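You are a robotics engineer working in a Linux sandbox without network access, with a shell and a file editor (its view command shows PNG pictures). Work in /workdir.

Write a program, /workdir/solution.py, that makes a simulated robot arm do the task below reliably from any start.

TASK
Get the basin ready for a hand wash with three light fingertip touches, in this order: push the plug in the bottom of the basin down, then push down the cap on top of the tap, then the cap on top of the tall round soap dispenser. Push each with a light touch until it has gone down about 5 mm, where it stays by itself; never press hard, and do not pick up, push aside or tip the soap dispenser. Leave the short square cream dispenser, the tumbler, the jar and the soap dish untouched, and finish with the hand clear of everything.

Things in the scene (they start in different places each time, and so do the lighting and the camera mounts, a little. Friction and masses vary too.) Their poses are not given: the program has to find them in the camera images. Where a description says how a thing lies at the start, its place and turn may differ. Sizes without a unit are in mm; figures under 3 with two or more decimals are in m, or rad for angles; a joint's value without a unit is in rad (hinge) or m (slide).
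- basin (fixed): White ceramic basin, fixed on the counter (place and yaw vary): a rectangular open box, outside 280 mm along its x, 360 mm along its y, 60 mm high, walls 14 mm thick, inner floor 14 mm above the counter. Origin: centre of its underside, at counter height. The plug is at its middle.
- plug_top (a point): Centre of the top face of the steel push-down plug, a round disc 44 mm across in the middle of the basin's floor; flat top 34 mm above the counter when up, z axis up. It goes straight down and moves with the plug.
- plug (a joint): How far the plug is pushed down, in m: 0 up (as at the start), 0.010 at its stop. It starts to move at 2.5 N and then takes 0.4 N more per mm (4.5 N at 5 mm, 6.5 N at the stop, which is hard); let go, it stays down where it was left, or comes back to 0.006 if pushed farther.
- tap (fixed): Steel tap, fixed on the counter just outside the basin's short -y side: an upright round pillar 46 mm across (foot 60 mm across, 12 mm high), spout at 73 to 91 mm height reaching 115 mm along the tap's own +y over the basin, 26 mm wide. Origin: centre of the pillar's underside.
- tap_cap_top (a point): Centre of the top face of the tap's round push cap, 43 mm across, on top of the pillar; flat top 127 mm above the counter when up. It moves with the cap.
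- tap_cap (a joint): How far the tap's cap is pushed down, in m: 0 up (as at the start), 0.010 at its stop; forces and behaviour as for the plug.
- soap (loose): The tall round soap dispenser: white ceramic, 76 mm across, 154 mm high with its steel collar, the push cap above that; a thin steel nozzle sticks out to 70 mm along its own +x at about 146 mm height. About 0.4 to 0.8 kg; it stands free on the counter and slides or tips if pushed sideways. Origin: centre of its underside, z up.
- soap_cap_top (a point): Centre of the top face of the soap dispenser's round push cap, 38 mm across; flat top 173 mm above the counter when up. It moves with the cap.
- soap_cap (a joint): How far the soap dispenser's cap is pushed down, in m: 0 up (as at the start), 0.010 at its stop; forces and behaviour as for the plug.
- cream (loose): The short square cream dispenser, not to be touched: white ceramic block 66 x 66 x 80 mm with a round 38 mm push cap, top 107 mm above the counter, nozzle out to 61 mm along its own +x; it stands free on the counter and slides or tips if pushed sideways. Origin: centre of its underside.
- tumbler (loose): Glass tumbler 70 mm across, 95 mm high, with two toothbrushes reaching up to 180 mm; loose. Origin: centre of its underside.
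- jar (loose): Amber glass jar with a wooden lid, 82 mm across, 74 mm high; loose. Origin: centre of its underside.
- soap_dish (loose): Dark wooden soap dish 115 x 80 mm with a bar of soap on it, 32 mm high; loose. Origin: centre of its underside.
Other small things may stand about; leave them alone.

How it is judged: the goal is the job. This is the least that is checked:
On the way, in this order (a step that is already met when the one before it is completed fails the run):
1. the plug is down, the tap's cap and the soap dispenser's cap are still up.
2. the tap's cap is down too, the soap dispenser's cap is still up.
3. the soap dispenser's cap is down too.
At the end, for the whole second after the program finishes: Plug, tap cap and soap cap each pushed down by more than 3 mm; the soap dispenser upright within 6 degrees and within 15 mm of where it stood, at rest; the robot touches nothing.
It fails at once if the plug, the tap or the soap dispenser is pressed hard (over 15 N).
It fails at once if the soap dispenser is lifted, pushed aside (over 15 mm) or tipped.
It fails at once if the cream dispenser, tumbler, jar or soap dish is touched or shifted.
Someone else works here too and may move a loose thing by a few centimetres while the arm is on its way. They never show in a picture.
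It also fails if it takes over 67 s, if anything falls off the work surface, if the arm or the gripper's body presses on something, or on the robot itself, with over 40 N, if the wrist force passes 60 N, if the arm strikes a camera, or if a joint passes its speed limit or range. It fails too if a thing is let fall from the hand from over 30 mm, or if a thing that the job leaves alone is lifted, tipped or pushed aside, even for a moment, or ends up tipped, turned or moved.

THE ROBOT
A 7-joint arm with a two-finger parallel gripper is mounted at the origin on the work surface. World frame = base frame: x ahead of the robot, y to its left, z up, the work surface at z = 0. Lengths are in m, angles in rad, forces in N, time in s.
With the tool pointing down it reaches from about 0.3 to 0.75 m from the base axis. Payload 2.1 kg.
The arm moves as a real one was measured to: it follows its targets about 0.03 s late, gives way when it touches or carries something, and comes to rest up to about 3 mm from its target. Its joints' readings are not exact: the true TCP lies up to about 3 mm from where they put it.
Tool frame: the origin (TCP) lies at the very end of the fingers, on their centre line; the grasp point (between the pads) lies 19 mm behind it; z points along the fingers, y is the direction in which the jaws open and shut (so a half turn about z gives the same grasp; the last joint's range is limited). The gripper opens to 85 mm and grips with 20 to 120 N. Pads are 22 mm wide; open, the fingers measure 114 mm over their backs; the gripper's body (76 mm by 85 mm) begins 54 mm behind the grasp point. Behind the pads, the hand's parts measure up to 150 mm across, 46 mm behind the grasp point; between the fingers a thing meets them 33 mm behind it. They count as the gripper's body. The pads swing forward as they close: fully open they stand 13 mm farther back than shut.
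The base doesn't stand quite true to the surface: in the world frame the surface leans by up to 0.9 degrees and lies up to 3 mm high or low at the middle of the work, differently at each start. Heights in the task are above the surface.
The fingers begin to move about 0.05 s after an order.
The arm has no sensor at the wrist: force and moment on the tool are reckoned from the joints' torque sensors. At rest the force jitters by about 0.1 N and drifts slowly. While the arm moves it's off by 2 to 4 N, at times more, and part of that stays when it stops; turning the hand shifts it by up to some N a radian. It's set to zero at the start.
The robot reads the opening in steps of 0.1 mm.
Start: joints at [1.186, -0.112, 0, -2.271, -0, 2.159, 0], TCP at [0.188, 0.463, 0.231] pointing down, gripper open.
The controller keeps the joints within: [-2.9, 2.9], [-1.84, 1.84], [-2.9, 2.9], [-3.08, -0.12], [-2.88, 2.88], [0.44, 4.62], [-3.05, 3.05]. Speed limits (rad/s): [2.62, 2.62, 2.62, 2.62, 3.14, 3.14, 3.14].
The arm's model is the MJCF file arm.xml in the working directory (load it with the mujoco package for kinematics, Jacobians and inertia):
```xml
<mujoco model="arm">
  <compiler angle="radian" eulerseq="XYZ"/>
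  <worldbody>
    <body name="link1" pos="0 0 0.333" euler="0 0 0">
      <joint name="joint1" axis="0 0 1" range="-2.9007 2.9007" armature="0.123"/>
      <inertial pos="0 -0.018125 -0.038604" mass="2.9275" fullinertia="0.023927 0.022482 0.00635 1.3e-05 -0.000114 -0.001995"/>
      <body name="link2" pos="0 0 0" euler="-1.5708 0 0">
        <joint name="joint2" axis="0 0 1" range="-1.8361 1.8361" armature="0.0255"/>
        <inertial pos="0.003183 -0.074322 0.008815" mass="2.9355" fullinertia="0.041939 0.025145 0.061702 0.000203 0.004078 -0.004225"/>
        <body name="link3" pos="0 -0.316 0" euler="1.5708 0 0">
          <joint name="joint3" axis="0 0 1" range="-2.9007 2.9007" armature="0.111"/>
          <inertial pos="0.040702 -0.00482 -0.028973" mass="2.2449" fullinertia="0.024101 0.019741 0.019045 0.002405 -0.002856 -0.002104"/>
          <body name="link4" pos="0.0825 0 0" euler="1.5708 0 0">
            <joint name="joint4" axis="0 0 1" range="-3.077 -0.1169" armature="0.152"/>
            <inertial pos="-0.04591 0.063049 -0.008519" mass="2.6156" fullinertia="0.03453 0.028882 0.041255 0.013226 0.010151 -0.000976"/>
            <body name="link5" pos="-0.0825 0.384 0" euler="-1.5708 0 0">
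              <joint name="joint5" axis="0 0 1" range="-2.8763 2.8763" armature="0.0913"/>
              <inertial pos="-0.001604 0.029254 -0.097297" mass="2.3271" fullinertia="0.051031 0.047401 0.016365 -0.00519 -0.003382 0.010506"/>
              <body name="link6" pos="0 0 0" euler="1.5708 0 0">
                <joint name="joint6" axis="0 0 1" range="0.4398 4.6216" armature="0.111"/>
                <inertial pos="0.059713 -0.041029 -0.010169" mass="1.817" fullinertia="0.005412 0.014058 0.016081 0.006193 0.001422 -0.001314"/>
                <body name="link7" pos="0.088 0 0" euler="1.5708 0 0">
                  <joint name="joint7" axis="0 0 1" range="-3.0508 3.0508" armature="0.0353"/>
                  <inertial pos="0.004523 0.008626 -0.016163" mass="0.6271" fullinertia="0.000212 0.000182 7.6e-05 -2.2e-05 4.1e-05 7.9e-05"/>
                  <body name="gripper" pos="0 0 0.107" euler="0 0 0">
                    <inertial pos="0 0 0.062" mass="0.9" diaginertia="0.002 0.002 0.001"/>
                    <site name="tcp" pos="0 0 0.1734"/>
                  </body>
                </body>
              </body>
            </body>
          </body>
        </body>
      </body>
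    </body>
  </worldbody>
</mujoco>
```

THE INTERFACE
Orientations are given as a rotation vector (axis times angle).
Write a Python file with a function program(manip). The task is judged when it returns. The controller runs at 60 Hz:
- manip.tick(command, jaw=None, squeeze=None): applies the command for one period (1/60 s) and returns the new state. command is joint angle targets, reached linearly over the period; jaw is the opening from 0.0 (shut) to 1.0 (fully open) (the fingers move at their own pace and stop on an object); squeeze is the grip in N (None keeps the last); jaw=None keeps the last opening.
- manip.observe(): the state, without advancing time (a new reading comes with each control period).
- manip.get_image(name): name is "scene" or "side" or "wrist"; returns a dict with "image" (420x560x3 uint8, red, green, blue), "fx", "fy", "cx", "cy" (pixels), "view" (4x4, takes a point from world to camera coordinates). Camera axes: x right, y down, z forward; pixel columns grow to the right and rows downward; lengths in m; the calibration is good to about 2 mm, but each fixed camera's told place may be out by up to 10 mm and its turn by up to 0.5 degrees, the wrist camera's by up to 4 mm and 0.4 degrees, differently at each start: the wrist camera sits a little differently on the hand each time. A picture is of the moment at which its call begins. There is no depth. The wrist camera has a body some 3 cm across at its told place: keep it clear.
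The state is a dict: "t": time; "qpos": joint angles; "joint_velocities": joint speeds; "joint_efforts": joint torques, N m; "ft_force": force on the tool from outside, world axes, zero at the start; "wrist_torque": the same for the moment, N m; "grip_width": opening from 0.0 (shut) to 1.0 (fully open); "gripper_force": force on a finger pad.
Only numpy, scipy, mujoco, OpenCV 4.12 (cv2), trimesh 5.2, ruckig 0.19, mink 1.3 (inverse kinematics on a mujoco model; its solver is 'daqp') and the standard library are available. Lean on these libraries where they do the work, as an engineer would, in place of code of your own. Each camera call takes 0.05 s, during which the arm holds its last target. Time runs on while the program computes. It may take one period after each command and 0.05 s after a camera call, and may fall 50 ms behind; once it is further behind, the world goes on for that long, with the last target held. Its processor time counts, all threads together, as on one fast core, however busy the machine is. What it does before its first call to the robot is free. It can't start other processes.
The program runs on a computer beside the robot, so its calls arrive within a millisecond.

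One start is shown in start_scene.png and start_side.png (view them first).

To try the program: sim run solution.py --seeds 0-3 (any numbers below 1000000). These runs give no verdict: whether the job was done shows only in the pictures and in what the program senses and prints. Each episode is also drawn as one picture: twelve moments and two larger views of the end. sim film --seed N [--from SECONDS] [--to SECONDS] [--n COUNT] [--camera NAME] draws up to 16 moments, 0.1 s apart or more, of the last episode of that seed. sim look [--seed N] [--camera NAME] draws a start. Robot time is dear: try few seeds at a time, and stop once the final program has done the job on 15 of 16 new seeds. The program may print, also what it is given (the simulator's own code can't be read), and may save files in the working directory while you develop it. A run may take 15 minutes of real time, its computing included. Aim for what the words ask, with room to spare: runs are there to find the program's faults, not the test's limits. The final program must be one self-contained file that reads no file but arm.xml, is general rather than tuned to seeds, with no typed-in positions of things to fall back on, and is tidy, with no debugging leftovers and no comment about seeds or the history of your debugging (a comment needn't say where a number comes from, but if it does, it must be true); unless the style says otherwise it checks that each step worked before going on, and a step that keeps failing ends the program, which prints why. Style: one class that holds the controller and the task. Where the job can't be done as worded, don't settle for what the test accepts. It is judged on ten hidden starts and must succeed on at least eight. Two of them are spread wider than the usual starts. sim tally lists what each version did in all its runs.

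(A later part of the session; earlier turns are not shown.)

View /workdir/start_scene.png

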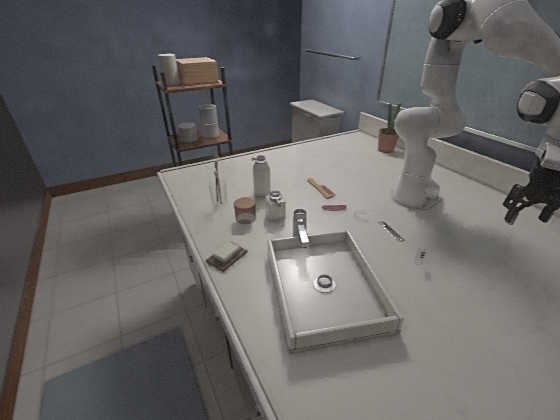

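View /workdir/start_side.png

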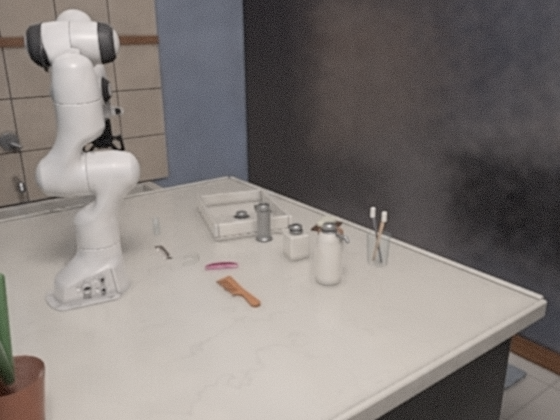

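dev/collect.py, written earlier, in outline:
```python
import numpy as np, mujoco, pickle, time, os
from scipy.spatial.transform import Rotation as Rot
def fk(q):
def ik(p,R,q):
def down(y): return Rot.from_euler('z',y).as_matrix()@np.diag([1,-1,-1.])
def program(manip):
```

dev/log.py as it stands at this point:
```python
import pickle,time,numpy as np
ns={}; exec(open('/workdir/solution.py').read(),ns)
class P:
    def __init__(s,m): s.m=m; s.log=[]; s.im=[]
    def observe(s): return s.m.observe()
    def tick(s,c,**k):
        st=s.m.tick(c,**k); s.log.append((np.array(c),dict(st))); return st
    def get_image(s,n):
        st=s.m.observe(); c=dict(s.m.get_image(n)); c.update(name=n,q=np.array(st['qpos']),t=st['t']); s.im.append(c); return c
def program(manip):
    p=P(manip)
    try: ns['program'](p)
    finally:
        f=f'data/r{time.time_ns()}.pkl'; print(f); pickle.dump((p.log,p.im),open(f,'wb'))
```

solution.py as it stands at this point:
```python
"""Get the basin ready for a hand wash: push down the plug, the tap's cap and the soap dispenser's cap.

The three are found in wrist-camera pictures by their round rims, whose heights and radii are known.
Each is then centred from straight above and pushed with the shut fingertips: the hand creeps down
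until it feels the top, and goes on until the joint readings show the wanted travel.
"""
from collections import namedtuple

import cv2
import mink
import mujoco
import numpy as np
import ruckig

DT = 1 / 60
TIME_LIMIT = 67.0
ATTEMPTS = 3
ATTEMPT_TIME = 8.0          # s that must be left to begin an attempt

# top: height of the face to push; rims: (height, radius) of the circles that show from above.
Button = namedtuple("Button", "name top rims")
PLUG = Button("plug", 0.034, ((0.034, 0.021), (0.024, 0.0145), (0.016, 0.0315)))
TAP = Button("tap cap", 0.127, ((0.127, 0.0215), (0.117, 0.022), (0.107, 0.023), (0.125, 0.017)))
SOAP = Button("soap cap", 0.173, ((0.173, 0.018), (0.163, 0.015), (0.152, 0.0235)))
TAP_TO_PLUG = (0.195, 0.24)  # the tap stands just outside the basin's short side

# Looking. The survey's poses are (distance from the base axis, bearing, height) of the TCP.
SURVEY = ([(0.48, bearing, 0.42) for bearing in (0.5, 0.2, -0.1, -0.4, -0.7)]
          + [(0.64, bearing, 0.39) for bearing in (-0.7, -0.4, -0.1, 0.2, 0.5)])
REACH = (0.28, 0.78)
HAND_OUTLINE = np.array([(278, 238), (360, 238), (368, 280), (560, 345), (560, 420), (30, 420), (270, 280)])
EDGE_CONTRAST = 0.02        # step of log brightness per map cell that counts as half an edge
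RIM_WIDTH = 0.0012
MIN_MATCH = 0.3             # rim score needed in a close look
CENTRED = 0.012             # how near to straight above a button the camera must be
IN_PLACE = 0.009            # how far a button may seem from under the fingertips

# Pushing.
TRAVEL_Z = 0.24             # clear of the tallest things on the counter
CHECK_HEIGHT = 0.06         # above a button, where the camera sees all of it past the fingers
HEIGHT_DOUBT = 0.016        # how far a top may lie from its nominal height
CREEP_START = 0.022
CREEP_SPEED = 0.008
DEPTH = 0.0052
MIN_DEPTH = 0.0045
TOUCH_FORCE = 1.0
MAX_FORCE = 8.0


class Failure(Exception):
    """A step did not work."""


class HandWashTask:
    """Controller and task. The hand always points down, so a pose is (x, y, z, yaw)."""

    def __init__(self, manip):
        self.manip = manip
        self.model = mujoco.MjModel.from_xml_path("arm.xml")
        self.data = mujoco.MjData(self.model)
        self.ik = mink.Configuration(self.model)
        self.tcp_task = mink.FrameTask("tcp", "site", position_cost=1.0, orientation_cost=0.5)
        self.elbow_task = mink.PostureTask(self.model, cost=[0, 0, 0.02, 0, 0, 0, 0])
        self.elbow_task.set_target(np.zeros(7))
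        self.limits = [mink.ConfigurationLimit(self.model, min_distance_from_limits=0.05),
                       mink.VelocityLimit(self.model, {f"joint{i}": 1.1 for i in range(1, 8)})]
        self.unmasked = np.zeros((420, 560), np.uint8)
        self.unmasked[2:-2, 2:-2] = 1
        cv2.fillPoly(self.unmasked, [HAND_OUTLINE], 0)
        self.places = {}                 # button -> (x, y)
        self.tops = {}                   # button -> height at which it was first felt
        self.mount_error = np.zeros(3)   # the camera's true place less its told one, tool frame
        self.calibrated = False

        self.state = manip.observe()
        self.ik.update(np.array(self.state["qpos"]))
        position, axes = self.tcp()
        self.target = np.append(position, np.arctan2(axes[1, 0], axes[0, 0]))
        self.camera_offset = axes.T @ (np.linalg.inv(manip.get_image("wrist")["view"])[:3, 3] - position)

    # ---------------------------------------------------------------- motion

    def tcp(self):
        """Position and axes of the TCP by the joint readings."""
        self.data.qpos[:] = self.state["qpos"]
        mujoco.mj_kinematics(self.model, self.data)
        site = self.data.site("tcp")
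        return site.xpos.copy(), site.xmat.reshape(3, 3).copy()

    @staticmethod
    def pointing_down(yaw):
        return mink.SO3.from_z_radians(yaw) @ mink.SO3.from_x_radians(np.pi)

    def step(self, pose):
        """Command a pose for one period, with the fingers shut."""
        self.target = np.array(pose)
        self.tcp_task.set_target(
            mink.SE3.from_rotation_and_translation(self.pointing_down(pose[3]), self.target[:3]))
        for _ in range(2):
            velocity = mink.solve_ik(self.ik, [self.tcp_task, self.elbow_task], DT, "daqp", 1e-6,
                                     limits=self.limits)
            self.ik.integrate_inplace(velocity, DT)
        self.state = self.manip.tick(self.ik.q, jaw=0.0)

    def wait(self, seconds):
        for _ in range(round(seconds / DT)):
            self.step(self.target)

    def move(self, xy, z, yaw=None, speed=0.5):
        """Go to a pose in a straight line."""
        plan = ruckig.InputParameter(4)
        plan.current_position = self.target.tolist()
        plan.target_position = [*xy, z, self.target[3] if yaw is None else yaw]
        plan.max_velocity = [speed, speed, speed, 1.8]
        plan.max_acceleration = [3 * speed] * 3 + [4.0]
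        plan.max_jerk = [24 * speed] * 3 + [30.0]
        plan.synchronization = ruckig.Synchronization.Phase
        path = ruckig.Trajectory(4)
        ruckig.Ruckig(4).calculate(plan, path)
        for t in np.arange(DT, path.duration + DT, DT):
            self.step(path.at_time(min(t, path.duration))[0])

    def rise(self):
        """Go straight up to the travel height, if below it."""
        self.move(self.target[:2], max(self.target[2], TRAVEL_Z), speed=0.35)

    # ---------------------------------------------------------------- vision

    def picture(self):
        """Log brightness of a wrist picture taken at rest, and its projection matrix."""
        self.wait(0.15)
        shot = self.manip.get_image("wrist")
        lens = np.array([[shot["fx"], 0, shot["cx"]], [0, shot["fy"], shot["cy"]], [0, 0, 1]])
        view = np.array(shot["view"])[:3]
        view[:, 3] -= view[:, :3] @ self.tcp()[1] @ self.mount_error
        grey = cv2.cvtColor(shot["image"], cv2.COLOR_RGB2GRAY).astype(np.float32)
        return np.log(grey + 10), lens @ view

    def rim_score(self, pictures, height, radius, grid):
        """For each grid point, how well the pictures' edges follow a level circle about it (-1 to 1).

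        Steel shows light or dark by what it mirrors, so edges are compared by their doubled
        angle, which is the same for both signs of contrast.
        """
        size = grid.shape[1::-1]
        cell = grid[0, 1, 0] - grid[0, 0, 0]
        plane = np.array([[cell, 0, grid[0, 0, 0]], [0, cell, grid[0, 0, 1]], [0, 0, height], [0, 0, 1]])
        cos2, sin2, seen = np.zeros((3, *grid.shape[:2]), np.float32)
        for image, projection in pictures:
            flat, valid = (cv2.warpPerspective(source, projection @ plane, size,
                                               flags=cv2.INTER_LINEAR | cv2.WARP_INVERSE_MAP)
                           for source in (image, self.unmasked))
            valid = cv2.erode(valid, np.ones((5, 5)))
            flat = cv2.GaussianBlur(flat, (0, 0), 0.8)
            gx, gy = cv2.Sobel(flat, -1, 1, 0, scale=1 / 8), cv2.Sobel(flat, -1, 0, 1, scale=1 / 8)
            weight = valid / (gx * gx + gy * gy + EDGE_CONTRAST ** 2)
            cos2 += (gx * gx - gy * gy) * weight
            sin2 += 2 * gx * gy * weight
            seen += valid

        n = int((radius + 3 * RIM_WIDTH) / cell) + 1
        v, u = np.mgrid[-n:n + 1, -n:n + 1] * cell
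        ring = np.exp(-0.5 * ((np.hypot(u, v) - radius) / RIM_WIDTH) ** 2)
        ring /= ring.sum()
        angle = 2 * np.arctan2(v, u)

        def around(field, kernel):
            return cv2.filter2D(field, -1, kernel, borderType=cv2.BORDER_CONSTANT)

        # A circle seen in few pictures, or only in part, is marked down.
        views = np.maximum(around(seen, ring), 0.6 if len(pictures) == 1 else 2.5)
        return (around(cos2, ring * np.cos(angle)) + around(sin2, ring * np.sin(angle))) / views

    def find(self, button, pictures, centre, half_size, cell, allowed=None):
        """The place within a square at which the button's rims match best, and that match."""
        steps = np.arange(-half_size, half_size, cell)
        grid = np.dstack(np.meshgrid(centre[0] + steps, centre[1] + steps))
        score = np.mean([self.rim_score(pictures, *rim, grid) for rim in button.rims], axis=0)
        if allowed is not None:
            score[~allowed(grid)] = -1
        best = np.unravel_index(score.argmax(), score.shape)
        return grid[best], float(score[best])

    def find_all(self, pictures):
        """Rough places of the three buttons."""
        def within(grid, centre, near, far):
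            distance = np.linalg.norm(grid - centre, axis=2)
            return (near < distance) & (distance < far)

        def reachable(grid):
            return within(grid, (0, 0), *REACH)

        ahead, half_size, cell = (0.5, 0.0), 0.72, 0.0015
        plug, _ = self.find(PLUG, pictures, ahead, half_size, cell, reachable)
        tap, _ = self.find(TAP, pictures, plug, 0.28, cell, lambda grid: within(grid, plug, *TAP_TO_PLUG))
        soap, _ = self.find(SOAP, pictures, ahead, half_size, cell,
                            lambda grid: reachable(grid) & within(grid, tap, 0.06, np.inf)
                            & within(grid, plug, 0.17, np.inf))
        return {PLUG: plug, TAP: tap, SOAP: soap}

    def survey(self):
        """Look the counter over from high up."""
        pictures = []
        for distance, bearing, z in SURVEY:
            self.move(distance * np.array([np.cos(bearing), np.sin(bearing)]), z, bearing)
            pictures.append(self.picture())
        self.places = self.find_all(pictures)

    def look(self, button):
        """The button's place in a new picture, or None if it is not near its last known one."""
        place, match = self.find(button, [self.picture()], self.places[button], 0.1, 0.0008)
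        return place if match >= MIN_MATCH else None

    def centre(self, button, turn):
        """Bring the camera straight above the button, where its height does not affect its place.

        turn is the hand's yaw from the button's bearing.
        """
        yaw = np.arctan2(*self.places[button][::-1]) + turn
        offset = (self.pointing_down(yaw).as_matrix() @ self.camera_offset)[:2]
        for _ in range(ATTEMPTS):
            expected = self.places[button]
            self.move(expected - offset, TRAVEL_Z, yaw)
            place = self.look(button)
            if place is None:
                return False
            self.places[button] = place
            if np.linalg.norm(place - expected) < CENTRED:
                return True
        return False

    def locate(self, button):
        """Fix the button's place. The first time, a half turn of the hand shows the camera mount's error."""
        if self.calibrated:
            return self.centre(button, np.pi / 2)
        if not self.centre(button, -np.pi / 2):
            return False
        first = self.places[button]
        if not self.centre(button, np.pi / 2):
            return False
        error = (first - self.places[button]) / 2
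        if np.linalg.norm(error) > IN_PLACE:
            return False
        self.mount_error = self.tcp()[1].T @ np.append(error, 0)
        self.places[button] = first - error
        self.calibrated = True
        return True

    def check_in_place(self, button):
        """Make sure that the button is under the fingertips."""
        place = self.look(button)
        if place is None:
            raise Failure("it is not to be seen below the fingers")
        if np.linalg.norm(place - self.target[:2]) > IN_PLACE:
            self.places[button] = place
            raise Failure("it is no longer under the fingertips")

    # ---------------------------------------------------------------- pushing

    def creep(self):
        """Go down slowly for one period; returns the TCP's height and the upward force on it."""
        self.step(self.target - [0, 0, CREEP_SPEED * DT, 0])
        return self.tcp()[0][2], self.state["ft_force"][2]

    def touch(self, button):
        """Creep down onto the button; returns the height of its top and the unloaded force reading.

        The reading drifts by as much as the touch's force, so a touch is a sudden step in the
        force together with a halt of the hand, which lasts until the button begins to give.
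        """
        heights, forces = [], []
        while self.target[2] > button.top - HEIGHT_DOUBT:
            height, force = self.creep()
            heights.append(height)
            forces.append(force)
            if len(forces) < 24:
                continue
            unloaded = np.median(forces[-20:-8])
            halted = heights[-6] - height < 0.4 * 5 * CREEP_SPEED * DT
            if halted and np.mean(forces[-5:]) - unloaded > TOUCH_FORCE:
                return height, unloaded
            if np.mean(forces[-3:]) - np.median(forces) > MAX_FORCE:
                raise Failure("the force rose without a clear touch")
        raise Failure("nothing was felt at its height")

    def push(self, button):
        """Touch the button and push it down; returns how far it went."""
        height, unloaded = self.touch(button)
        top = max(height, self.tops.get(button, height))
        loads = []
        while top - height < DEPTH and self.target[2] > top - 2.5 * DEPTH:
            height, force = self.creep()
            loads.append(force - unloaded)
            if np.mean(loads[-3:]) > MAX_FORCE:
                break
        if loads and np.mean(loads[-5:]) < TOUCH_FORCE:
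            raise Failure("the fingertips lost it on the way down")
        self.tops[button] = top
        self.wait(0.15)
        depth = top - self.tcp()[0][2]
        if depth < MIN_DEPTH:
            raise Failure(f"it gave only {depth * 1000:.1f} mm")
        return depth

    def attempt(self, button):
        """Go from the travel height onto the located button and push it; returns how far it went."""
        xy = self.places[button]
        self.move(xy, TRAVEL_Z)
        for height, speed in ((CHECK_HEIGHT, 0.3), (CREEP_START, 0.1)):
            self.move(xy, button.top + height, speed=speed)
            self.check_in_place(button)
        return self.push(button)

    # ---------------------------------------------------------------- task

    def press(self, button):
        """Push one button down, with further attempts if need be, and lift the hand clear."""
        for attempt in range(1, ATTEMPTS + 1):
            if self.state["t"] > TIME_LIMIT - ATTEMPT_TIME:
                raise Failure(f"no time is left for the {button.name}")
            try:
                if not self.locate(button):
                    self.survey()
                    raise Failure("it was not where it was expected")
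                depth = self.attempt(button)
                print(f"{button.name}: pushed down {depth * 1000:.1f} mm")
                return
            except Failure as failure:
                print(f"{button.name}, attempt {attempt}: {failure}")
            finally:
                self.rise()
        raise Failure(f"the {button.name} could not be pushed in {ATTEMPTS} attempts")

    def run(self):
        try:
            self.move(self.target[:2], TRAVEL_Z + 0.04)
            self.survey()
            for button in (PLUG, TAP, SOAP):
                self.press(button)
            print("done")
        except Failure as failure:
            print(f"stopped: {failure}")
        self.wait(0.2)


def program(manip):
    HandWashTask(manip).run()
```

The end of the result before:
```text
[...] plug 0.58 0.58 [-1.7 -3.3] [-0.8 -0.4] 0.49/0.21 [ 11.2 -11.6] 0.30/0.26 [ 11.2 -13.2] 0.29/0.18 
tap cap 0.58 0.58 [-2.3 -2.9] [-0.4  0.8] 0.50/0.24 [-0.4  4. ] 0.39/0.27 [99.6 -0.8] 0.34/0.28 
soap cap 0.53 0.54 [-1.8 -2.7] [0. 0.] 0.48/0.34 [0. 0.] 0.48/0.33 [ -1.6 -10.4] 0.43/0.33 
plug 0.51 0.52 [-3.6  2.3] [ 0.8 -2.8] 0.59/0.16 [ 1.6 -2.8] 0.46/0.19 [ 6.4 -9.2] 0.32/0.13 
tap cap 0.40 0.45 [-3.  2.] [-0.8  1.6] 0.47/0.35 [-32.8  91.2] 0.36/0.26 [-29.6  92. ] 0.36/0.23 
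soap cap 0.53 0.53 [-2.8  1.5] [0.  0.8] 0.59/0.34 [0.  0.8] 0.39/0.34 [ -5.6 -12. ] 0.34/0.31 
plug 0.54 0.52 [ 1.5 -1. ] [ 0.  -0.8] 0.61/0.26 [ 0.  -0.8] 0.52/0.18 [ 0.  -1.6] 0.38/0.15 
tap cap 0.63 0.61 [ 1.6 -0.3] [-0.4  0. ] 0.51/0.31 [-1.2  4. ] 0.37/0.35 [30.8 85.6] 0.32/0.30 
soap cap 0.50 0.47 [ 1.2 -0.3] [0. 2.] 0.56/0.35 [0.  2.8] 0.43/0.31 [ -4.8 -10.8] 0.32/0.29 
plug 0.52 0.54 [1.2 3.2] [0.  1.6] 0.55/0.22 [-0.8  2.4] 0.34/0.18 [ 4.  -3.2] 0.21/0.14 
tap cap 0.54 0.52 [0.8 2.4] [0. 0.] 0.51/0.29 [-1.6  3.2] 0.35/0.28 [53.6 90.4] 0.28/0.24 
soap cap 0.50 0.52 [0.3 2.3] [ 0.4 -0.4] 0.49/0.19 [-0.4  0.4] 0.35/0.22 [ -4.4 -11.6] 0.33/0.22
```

```bash
cd /workdir; python - <<'E'
s=open('solution.py').read()
def rep(a,b):
    global s
    assert s.count(a)==1,a
    s=s.replace(a,b)
rep('''ATTEMPT_TIME = 8.0          # s that must be left to begin an attempt
''','''ATTEMPT_TIME = 9.0          # s that must be left to begin an attempt
SURVEY_TIME = 13.0          # and a survey
''')
rep('''# top: height of the face to push; rims: (height, radius) of the circles that show from above.
Button = namedtuple("Button", "name top rims")
PLUG = Button("plug", 0.034, (''','''# top: height of the face to push; loose: someone may move it;
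# rims: (height, radius) of the circles that show from above.
Button = namedtuple("Button", "name top loose rims")
PLUG = Button("plug", 0.034, False, (''')
rep('"tap cap", 0.127, ','"tap cap", 0.127, False, ')
rep('"soap cap", 0.173, ','"soap cap", 0.173, True, ')
rep('''IN_PLACE = 0.009            # how far a button may seem from under the fingertips
''','''IN_PLACE = 0.009            # how far a button may seem from under the fingertips
MOVED = 0.016               # the same in the last look, when the fingers hide half of it
MAX_MOUNT_ERROR = 0.01
''')
rep('''MIN_DEPTH = 0.0045
TOUCH_FORCE = 1.0
MAX_FORCE = 8.0
''','''MIN_DEPTH = 0.0035          # a button that was part down already meets its stop sooner
TOUCH_FORCE = 1.0
MAX_SEARCH_FORCE = 4.5
MAX_PUSH_FORCE = 7.5
''')
rep('''        """The place within a square at which the button's rims match best, and that match."""
        steps = np.arange(-half_size, half_size, cell)
        grid = np.dstack(np.meshgrid(centre[0] + steps, centre[1] + steps))
''','''        """The allowed place in a rectangle at which the button's rims match best, and that match."""
        grid = np.dstack(np.meshgrid(*(c + np.arange(-h, h, cell) for c, h in zip(centre, half_size))))
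''')
rep('half_size, cell, allowed=None)','half_size, cell, allowed)')
rep('''        if allowed is not None:
            score[~allowed(grid)] = -1
''','''        score[~allowed(grid)] = -1
''')
a=s.index('    def find_all'); b=s.index('    def survey')
s=s[:a]+'''    @staticmethod
    def within(grid, centre, near, far):
        distance = np.linalg.norm(grid - centre, axis=2)
        return (near <= distance) & (distance < far)

    def find_all(self, pictures):
        """Rough places of the three buttons."""
        def reachable(grid):
            return self.within(grid, (0, 0), *REACH)

        def by_the_basin(grid):
            return self.within(grid, plug, *TAP_TO_PLUG)

        def on_the_counter(grid):
            return reachable(grid) & self.within(grid, tap, 0.06, np.inf) & self.within(grid, plug, 0.17, np.inf)

        workspace, cell = ((0.46, 0.0), (0.36, 0.72)), 0.0015
        plug, _ = self.find(PLUG, pictures, *workspace, cell, reachable)
        tap, _ = self.find(TAP, pictures, plug, (0.28, 0.28), cell, by_the_basin)
        soap, _ = self.find(SOAP, pictures, *workspace, cell, on_the_counter)
        return {PLUG: plug, TAP: tap, SOAP: soap}

'''+s[b:]
a=s.index('    def look('); b=s.index('    def centre')
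s=s[:a]+'''    def look(self, button, radius):
        """The button's place in a new picture, or None if it is not within radius of its last known one."""
        last = self.places[button]
        place, match = self.find(button, [self.picture()], last, (radius + 0.04,) * 2, 0.0008,
                                 lambda grid: self.within(grid, last, 0, radius))
        return place if match >= MIN_MATCH else None

'''+s[b:]
rep("place = self.look(button)\n            if","place = self.look(button, 0.07 if button.loose else 0.03)\n            if")
rep("np.linalg.norm(error) > IN_PLACE","np.linalg.norm(error) > MAX_MOUNT_ERROR")
a=s.index('    def check_in_place'); b=s.index('    # ---------------------------------------------------------------- pushing')
s=s[:a]+'''    def check_in_place(self, button, tolerance, must_see):
        """Fail if the button is seen elsewhere than under the fingertips."""
        place = self.look(button, 0.045 if button.loose else 0.03)
        if place is None:
            if must_see:
                raise Failure("it is not to be seen below the fingers")
        elif np.linalg.norm(place - self.target[:2]) > tolerance:
            self.places[button] = place
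            raise Failure("it is not under the fingertips")

'''+s[b:]
rep('''            unloaded = np.median(forces[-20:-8])
''','''            if np.mean(forces[-3:]) - np.median(forces) > MAX_SEARCH_FORCE:
                raise Failure("the force rose without a clear touch")
            unloaded = np.median(forces[-20:-8])
''')
rep('''            if np.mean(forces[-3:]) - np.median(forces) > MAX_FORCE:
                raise Failure("the force rose without a clear touch")
''','')
rep('> MAX_FORCE','> MAX_PUSH_FORCE')
a=s.index('    def attempt('); b=s.index('    def run(')
s=s[:a]+'''    def approach(self, button):
        """Bring the fingertips to just above the located button, making sure that it is still there."""
        xy = self.places[button]
        self.move(xy, TRAVEL_Z)
        self.move(xy, button.top + CHECK_HEIGHT, speed=0.3)
        self.check_in_place(button, IN_PLACE, must_see=True)
        self.move(xy, button.top + CREEP_START, speed=0.1)
        if button.loose:
            self.check_in_place(button, MOVED, must_see=False)

    # ---------------------------------------------------------------- task

    def press(self, button):
        """Push one button down and lift the hand clear.

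        The counter is surveyed anew if the button was lost from sight, and before the last attempt.
        """
        located = True
        for attempt in range(1, ATTEMPTS + 1):
            time_left = TIME_LIMIT - self.state["t"]
            if time_left < ATTEMPT_TIME:
                raise Failure(f"no time is left for the {button.name}")
            if (not located or attempt == ATTEMPTS) and time_left > SURVEY_TIME + ATTEMPT_TIME:
                self.survey()
            try:
                located = self.locate(button)
                if not located:
                    raise Failure("it is not where it was expected")
                self.approach(button)
                print(f"{button.name}: pushed down {self.push(button) * 1000:.1f} mm")
                return
            except Failure as failure:
                print(f"{button.name}, attempt {attempt}: {failure}")
            finally:
                self.rise()
        raise Failure(f"the {button.name} could not be pushed in {ATTEMPTS} attempts")

'''+s[b:]
rep('''        self.manip = manip
''','''        cv2.setNumThreads(1)
        self.manip = manip
''')
open('solution.py','w').write(s)
E
cat > dev/tch.py <<'E'
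import pickle,glob,sys,numpy as np
sys.path[:0]=['dev']; from collect import fk
for f in sorted(glob.glob('data/r*.pkl'))[int(sys.argv[1]):]:
    log,im=pickle.load(open(f,'rb'))
    F=np.array([s['ft_force'][2] for c,s in log]); pc=np.array([fk(c)[0] for c,s in log]); z=np.array([fk(s['qpos'])[0][2] for c,s in log])
    idx=np.flatnonzero(abs(np.diff(pc[:,2])+.008/60)<1e-5)+1; out=''
    for i in np.split(idx,np.flatnonzero(np.diff(idx)>3)+1):
        if len(i)<60: continue
        i=np.arange(i[0],i[-1]+1)
        st=np.array([F[k-4:k+1].mean()-np.median(F[k-19:k-7]) for k in i[23:]]); h=np.array([(z[k-5]-z[k])/(5*.008/60) for k in i[23:]])
        hit=np.flatnonzero((st>1)&(h<.4))
        if not len(hit): out+=' | none'; continue
        k=hit[0]; out+=' | r%.2f z%.1f n%d step%.1f h%.2f free: st%.1f h%.2f'%(np.hypot(*pc[i[0],:2]),z[i[23+k]]*1000,(hit<k+20).sum(),st[k:k+12].max(),h[k:k+12].min(),st[:k-6].max(),h[:k-6].min())
    print(out)
E
python dev/tch.py 0
cat > dev/log.py <<'E'
import pickle,time,numpy as np
ns={}; exec(open('/workdir/solution.py').read(),ns)
class P:
    def __init__(s,m): s.m=m; s.log=[]; s.im=[]
    def observe(s): return s.m.observe()
    def tick(s,c,**k):
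        st=s.m.tick(c,**k); s.log.append((np.array(c),dict(st))); return st
    def get_image(s,n):
        st=s.m.observe(); c=dict(s.m.get_image(n)); c.update(name=n,q=np.array(st['qpos']),t=st['t']); s.im.append(c); return c
class T(ns['HandWashTask']):
    notes=''
    def find(s,b,p,c,*a):
        r=super().find(b,p,c,*a); s.notes+=' %s %.2f;'%(np.round((r[0]-(c if len(p)==1 else 0))*1000).astype(int),r[1]); return r
    def press(s,b):
        super().press(b); print('   ',s.notes,'t=%.1f'%s.state['t']); s.notes=''; s.manip.get_image('scene')
def program(manip):
    p=P(manip)
    try:
        p.get_image('scene'); t=T(p); t.run()
        for b in list(t.tops)[::-1]:   # independent gauge: touch again to see where each stayed
            t.move(t.places[b],.24,np.arctan2(*t.places[b][::-1])+np.pi/2); t.move(t.places[b],t.tops[b]+.02,speed=.3); t.move(t.places[b],t.tops[b]+.005,speed=.05); t.wait(.2)
            print('   re-touch',b.name,'%.1f'%((t.tops[b]-t.touch(b)[0])*1000)); t.rise()
    finally:
        f=f'data/r{time.time_ns()}.pkl'; print(f); pickle.dump((p.log,p.im),open(f,'wb'))
E
sim run dev/log.py --seeds 14-17
```

```text
 | r0.62 z35.7 n10 step2.4 h0.03 free: st0.9 h0.41 | none | r0.66 z128.5 n12 step2.2 h0.06 free: st0.5 h0.53 | r0.66 z123.1 n6 step2.2 h0.02 free: st0.7 h-0.14 | r0.44 z175.6 n9 step2.4 h0.07 free: st0.9 h0.93 | none
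 | r0.70 z33.7 n11 step2.4 h0.03 free: st0.6 h0.35 | none | r0.64 z127.6 n10 step2.1 h0.04 free: st0.8 h0.53 | none | r0.42 z175.5 n8 step2.3 h0.03 free: st0.8 h0.91 | none
 | r0.52 z37.7 n9 step2.5 h0.05 free: st0.7 h0.91 | r0.47 z129.5 n9 step2.4 h0.03 free: st0.7 h0.87 | r0.68 z174.5 n11 step2.2 h0.05 free: st0.4 h0.89
 | r0.61 z39.2 n9 step2.4 h0.02 free: st0.7 h0.85 | r0.60 z130.6 n10 step2.4 h0.03 free: st0.7 h0.83 | r0.47 z176.5 n10 step2.3 h0.05 free: st0.7 h0.89
 | r0.51 z31.4 n9 step2.6 h0.07 free: st0.5 h0.93 | r0.43 z124.6 n8 step2.5 h0.07 free: st0.9 h0.89 | r0.47 z171.6 n10 step2.2 h0.05 free: st0.6 h0.90
 | r0.52 z33.7 n8 step2.3 h0.07 free: st0.7 h0.92 | r0.49 z128.4 n9 step2.4 h0.04 free: st0.5 h0.88 | r0.44 z174.4 n9 step2.0 h0.10 free: st0.8 h0.88
seed 14: ran (54.34 s, 0.97 s of it while the program computed)
  peaks (forces smoothed over 0.04 s; joint_speed as a share of its limit): {'wrist_N': 4.76, 'joint_speed': 0.65}
  printed:
    plug: pushed down 5.6 mm
         [549 273] 0.63; [564  59] 0.55; [ 544 -131] 0.55; [2 1] 0.53; [-2  1] 0.54; [ 0 -1] 0.63; t=23.3
    tap cap: pushed down 5.7 mm
         [0 1] 0.58; [0 0] 0.52; t=31.2
    soap cap: pushed down 5.6 mm
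         [-2  0] 0.53; [0 0] 0.47; [  1 -11] 0.29; t=38.7
    done
       re-touch soap cap 5.6
       re-touch tap cap 5.6
       re-touch plug 5.6
    data/r1799220002202576160.pkl
seed 15: ran (55.2 s, 1.17 s of it while the program computed)
  peaks (forces smoothed over 0.04 s; joint_speed as a share of its limit): {'wrist_N': 4.78, 'joint_speed': 0.75}
  printed:
    plug: pushed down 5.7 mm
         [556 363] 0.62; [474 158] 0.50; [ 505 -192] 0.54; [-6 -2] 0.49; [7 5] 0.50; [-3  3] 0.54; t=22.9
    tap cap: pushed down 5.6 mm
         [-2  4] 0.54; [-1  0] 0.49; t=30.8
    soap cap: pushed down 5.6 mm
         [-1  2] 0.56; [1 1] 0.56; [1 0] 0.36; t=39.1
    done
       re-touch soap cap 5.6
       re-touch tap cap 5.6
       re-touch plug 5.6
    data/r1799220006886964414.pkl
seed 16: ran (53.18 s, 0.87 s of it while the program computed)
  peaks (forces smoothed over 0.04 s; joint_speed as a share of its limit): {'wrist_N': 4.77, 'joint_speed': 0.65}
  printed:
    plug: pushed down 5.6 mm
         [462 336] 0.68; [564 143] 0.52; [555 -53] 0.54; [-1 -5] 0.54; [-2  4] 0.54; [0 0] 0.51; t=22.8
    tap cap: pushed down 5.6 mm
         [-3  0] 0.60; [0 0] 0.47; t=30.3
    soap cap: pushed down 5.6 mm
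         [-3  1] 0.46; [-2  4] 0.54; [ 3 -9] 0.37; t=37.5
    done
       re-touch soap cap 5.6
       re-touch tap cap 5.6
       re-touch plug 5.6
    data/r1799220002781410233.pkl
seed 17: ran (54.2 s, 1.35 s of it while the program computed)
  peaks (forces smoothed over 0.04 s; joint_speed as a share of its limit): {'wrist_N': 4.79, 'joint_speed': 0.65}
  printed:
    plug: pushed down 5.6 mm
         [588 135] 0.61; [558 -79] 0.51; [ 436 -167] 0.55; [0 4] 0.57; [ 1 -6] 0.61; [0 0] 0.48; t=23.2
    tap cap: pushed down 5.7 mm
         [2 0] 0.61; [0 1] 0.42; t=30.9
    soap cap: pushed down 5.6 mm
         [ 0 -1] 0.53; [1 1] 0.60; [1 1] 0.50; t=38.5
    done
       re-touch soap cap 5.6
       re-touch tap cap 5.7
       re-touch plug 5.6
    data/r1799220004317258929.pkl
seed 14 drawn, picture: /workdir/pics/film_17_14.png
seed 15 drawn, picture: /workdir/pics/film_17_15.png
seed 16 drawn, picture: /workdir/pics/film_17_16.png
seed 17 drawn, picture: /workdir/pics/film_17_17.png
4 run
```

```bash
cd /workdir; sed -i 's/^DEPTH = 0.0052/DEPTH = 0.0047              # the arm runs on by about 0.4 mm more/' solution.py; cat > dev/diff.py <<'E'
import pickle,glob,cv2,numpy as np,sys
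rows=[]
for f in sorted(glob.glob('data/r*.pkl'))[int(sys.argv[1]):]:
    l,o=pickle.load(open(f,'rb')); sc=[c['image'][110:320,130:410,::-1] for c in o if c['name']=='scene']; w=[c for c in o if c['name']=='wrist']
    d=cv2.absdiff(cv2.GaussianBlur(sc[0],(0,0),1),cv2.GaussianBlur(sc[-1],(0,0),1))
    rows.append(cv2.resize(np.hstack([sc[0],sc[-1],cv2.multiply(d,(5,5,5,0)),w[-1]['image'][110:320,170:450,::-1]]),None,fx=1.6,fy=1.6))
cv2.imwrite('m.png',np.vstack(rows))
E
python dev/diff.py -4
```

View /workdir/m.png

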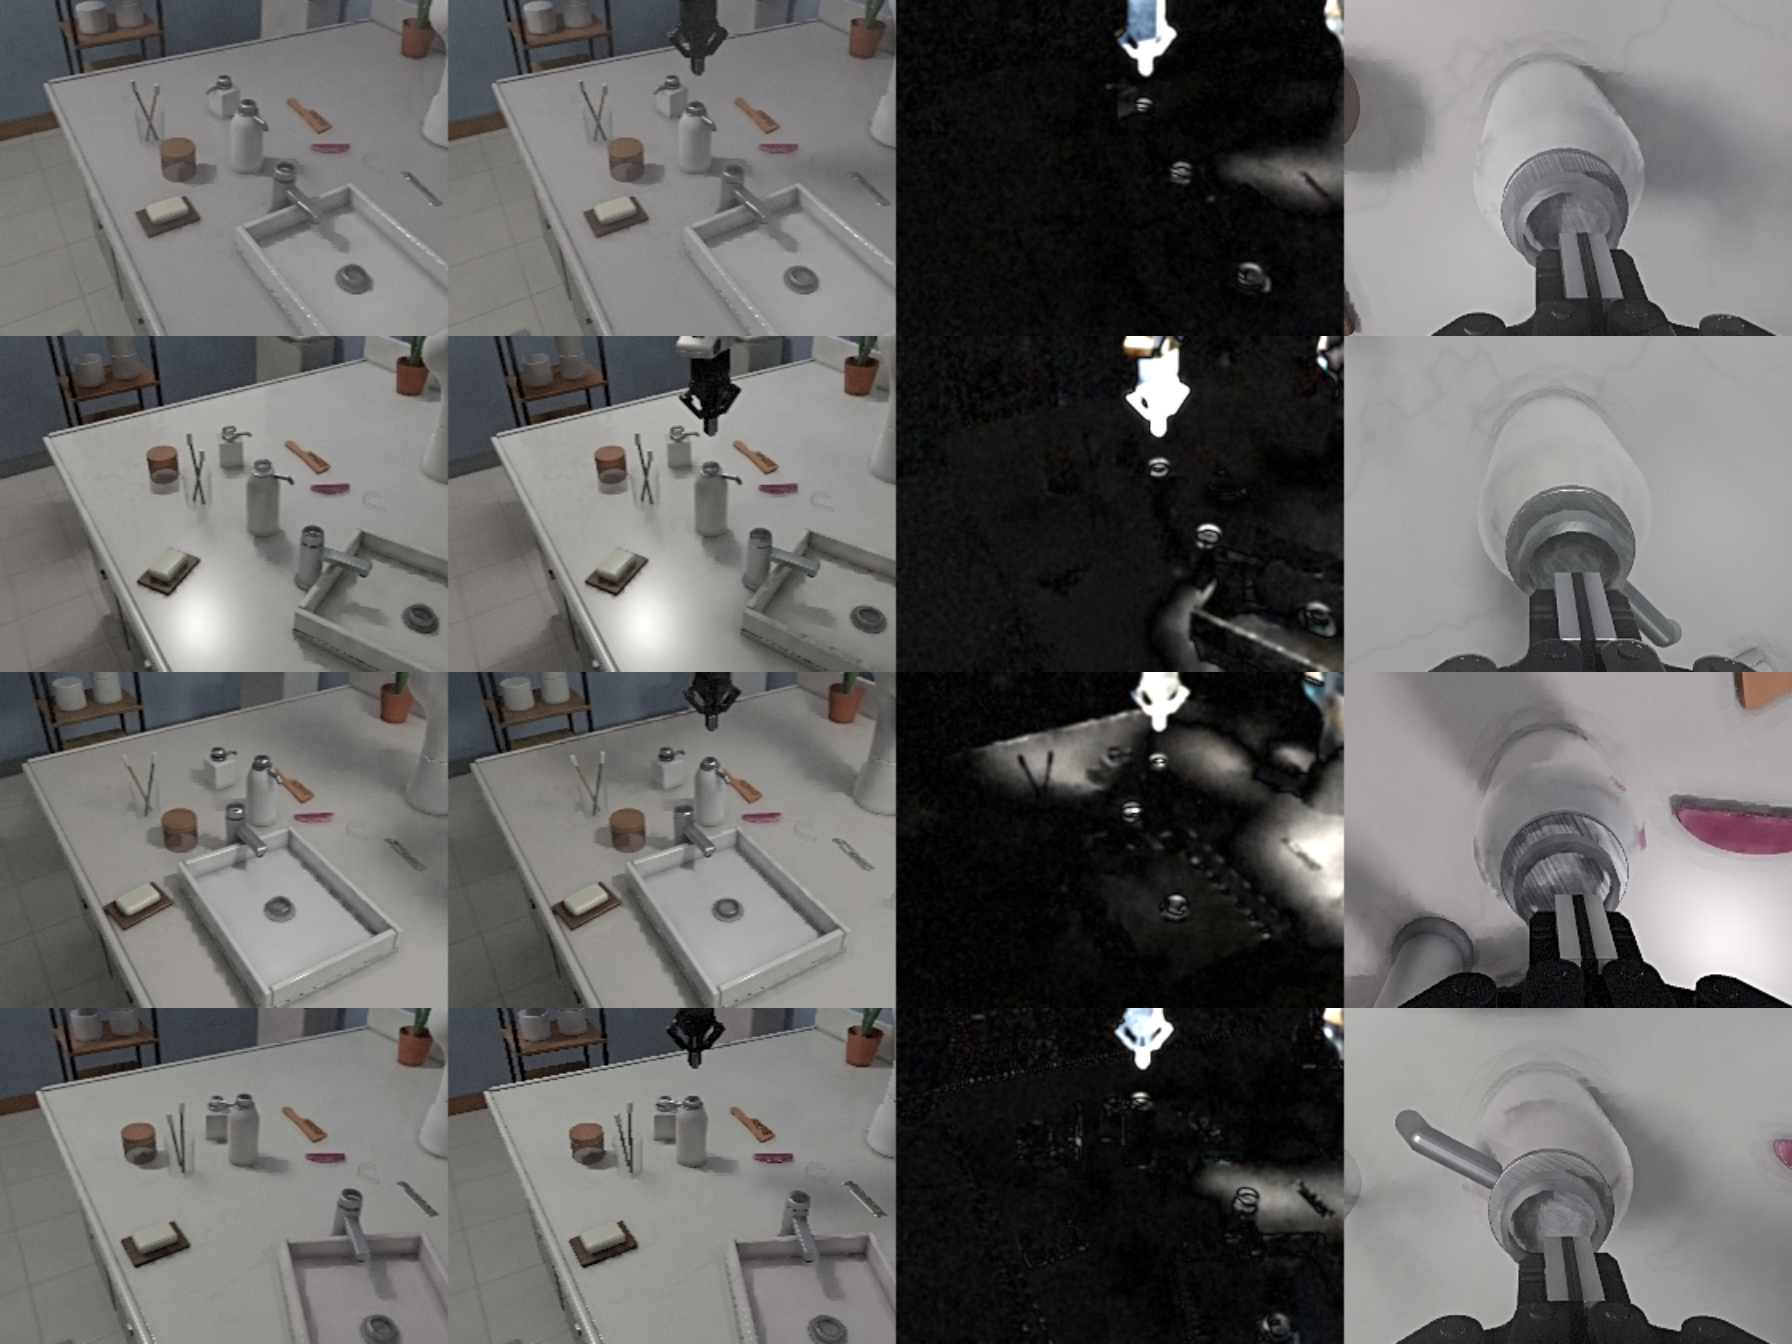

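```bash
cd /workdir; cat > dev/fault.py <<'E'
import numpy as np
ns={}; exec(open('/workdir/solution.py').read(),ns); SOAP=ns['SOAP']
MODE=0
class T(ns['HandWashTask']):
    n=0; k=0
    def survey(s):
        super().survey(); s.k+=1
        if s.k==1: s.places[SOAP]=s.places[SOAP]+([.03,-.035] if MODE==0 else [-.12,-.06])
    def locate(s,b):
        r=super().locate(b)
        if b is SOAP:
            s.n+=1; print('  located',r,s.places[b].round(4),'t=%.1f'%s.state['t'])
            if MODE==0 and s.n==1: s.places[b]=s.places[b]+[0,-.035]
            if MODE==1 and s.n==2: s.places[b]=s.places[b]+[.03,0]
        return r
def program(manip): T(manip).run()
E
sed 's/^MODE=0/MODE=1/' dev/fault.py > dev/fault1.py; sim run dev/fault.py --seeds 18; sim run dev/fault1.py --seeds 19
```

```text
seed 18: ran (42.96 s, 0.72 s of it while the program computed)
  peaks (forces smoothed over 0.04 s; joint_speed as a share of its limit): {'wrist_N': 4.76, 'joint_speed': 0.65}
  printed:
    plug: pushed down 5.2 mm
    tap cap: pushed down 5.2 mm
      located True [ 0.4482 -0.1392] t=32.0
    soap cap, attempt 1: it is not to be seen below the fingers
      located True [ 0.449  -0.1398] t=34.9
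    soap cap: pushed down 5.2 mm
    done
seed 18 drawn, picture: /workdir/pics/film_18_18.png
1 run
seed 19: ran (53.92 s, 1.92 s of it while the program computed)
  peaks (forces smoothed over 0.04 s; joint_speed as a share of its limit): {'wrist_N': 4.76, 'joint_speed': 0.9}
  printed:
    plug: pushed down 5.2 mm
    tap cap: pushed down 5.2 mm
      located False [ 0.427 -0.138] t=31.1
    soap cap, attempt 1: it is not where it was expected
      located True [ 0.5481 -0.0768] t=43.6
    soap cap, attempt 2: it is not under the fingertips
      located True [ 0.5479 -0.0766] t=45.8
    soap cap: pushed down 5.1 mm
    done
seed 19 drawn, picture: /workdir/pics/film_19_19.png
1 run
```

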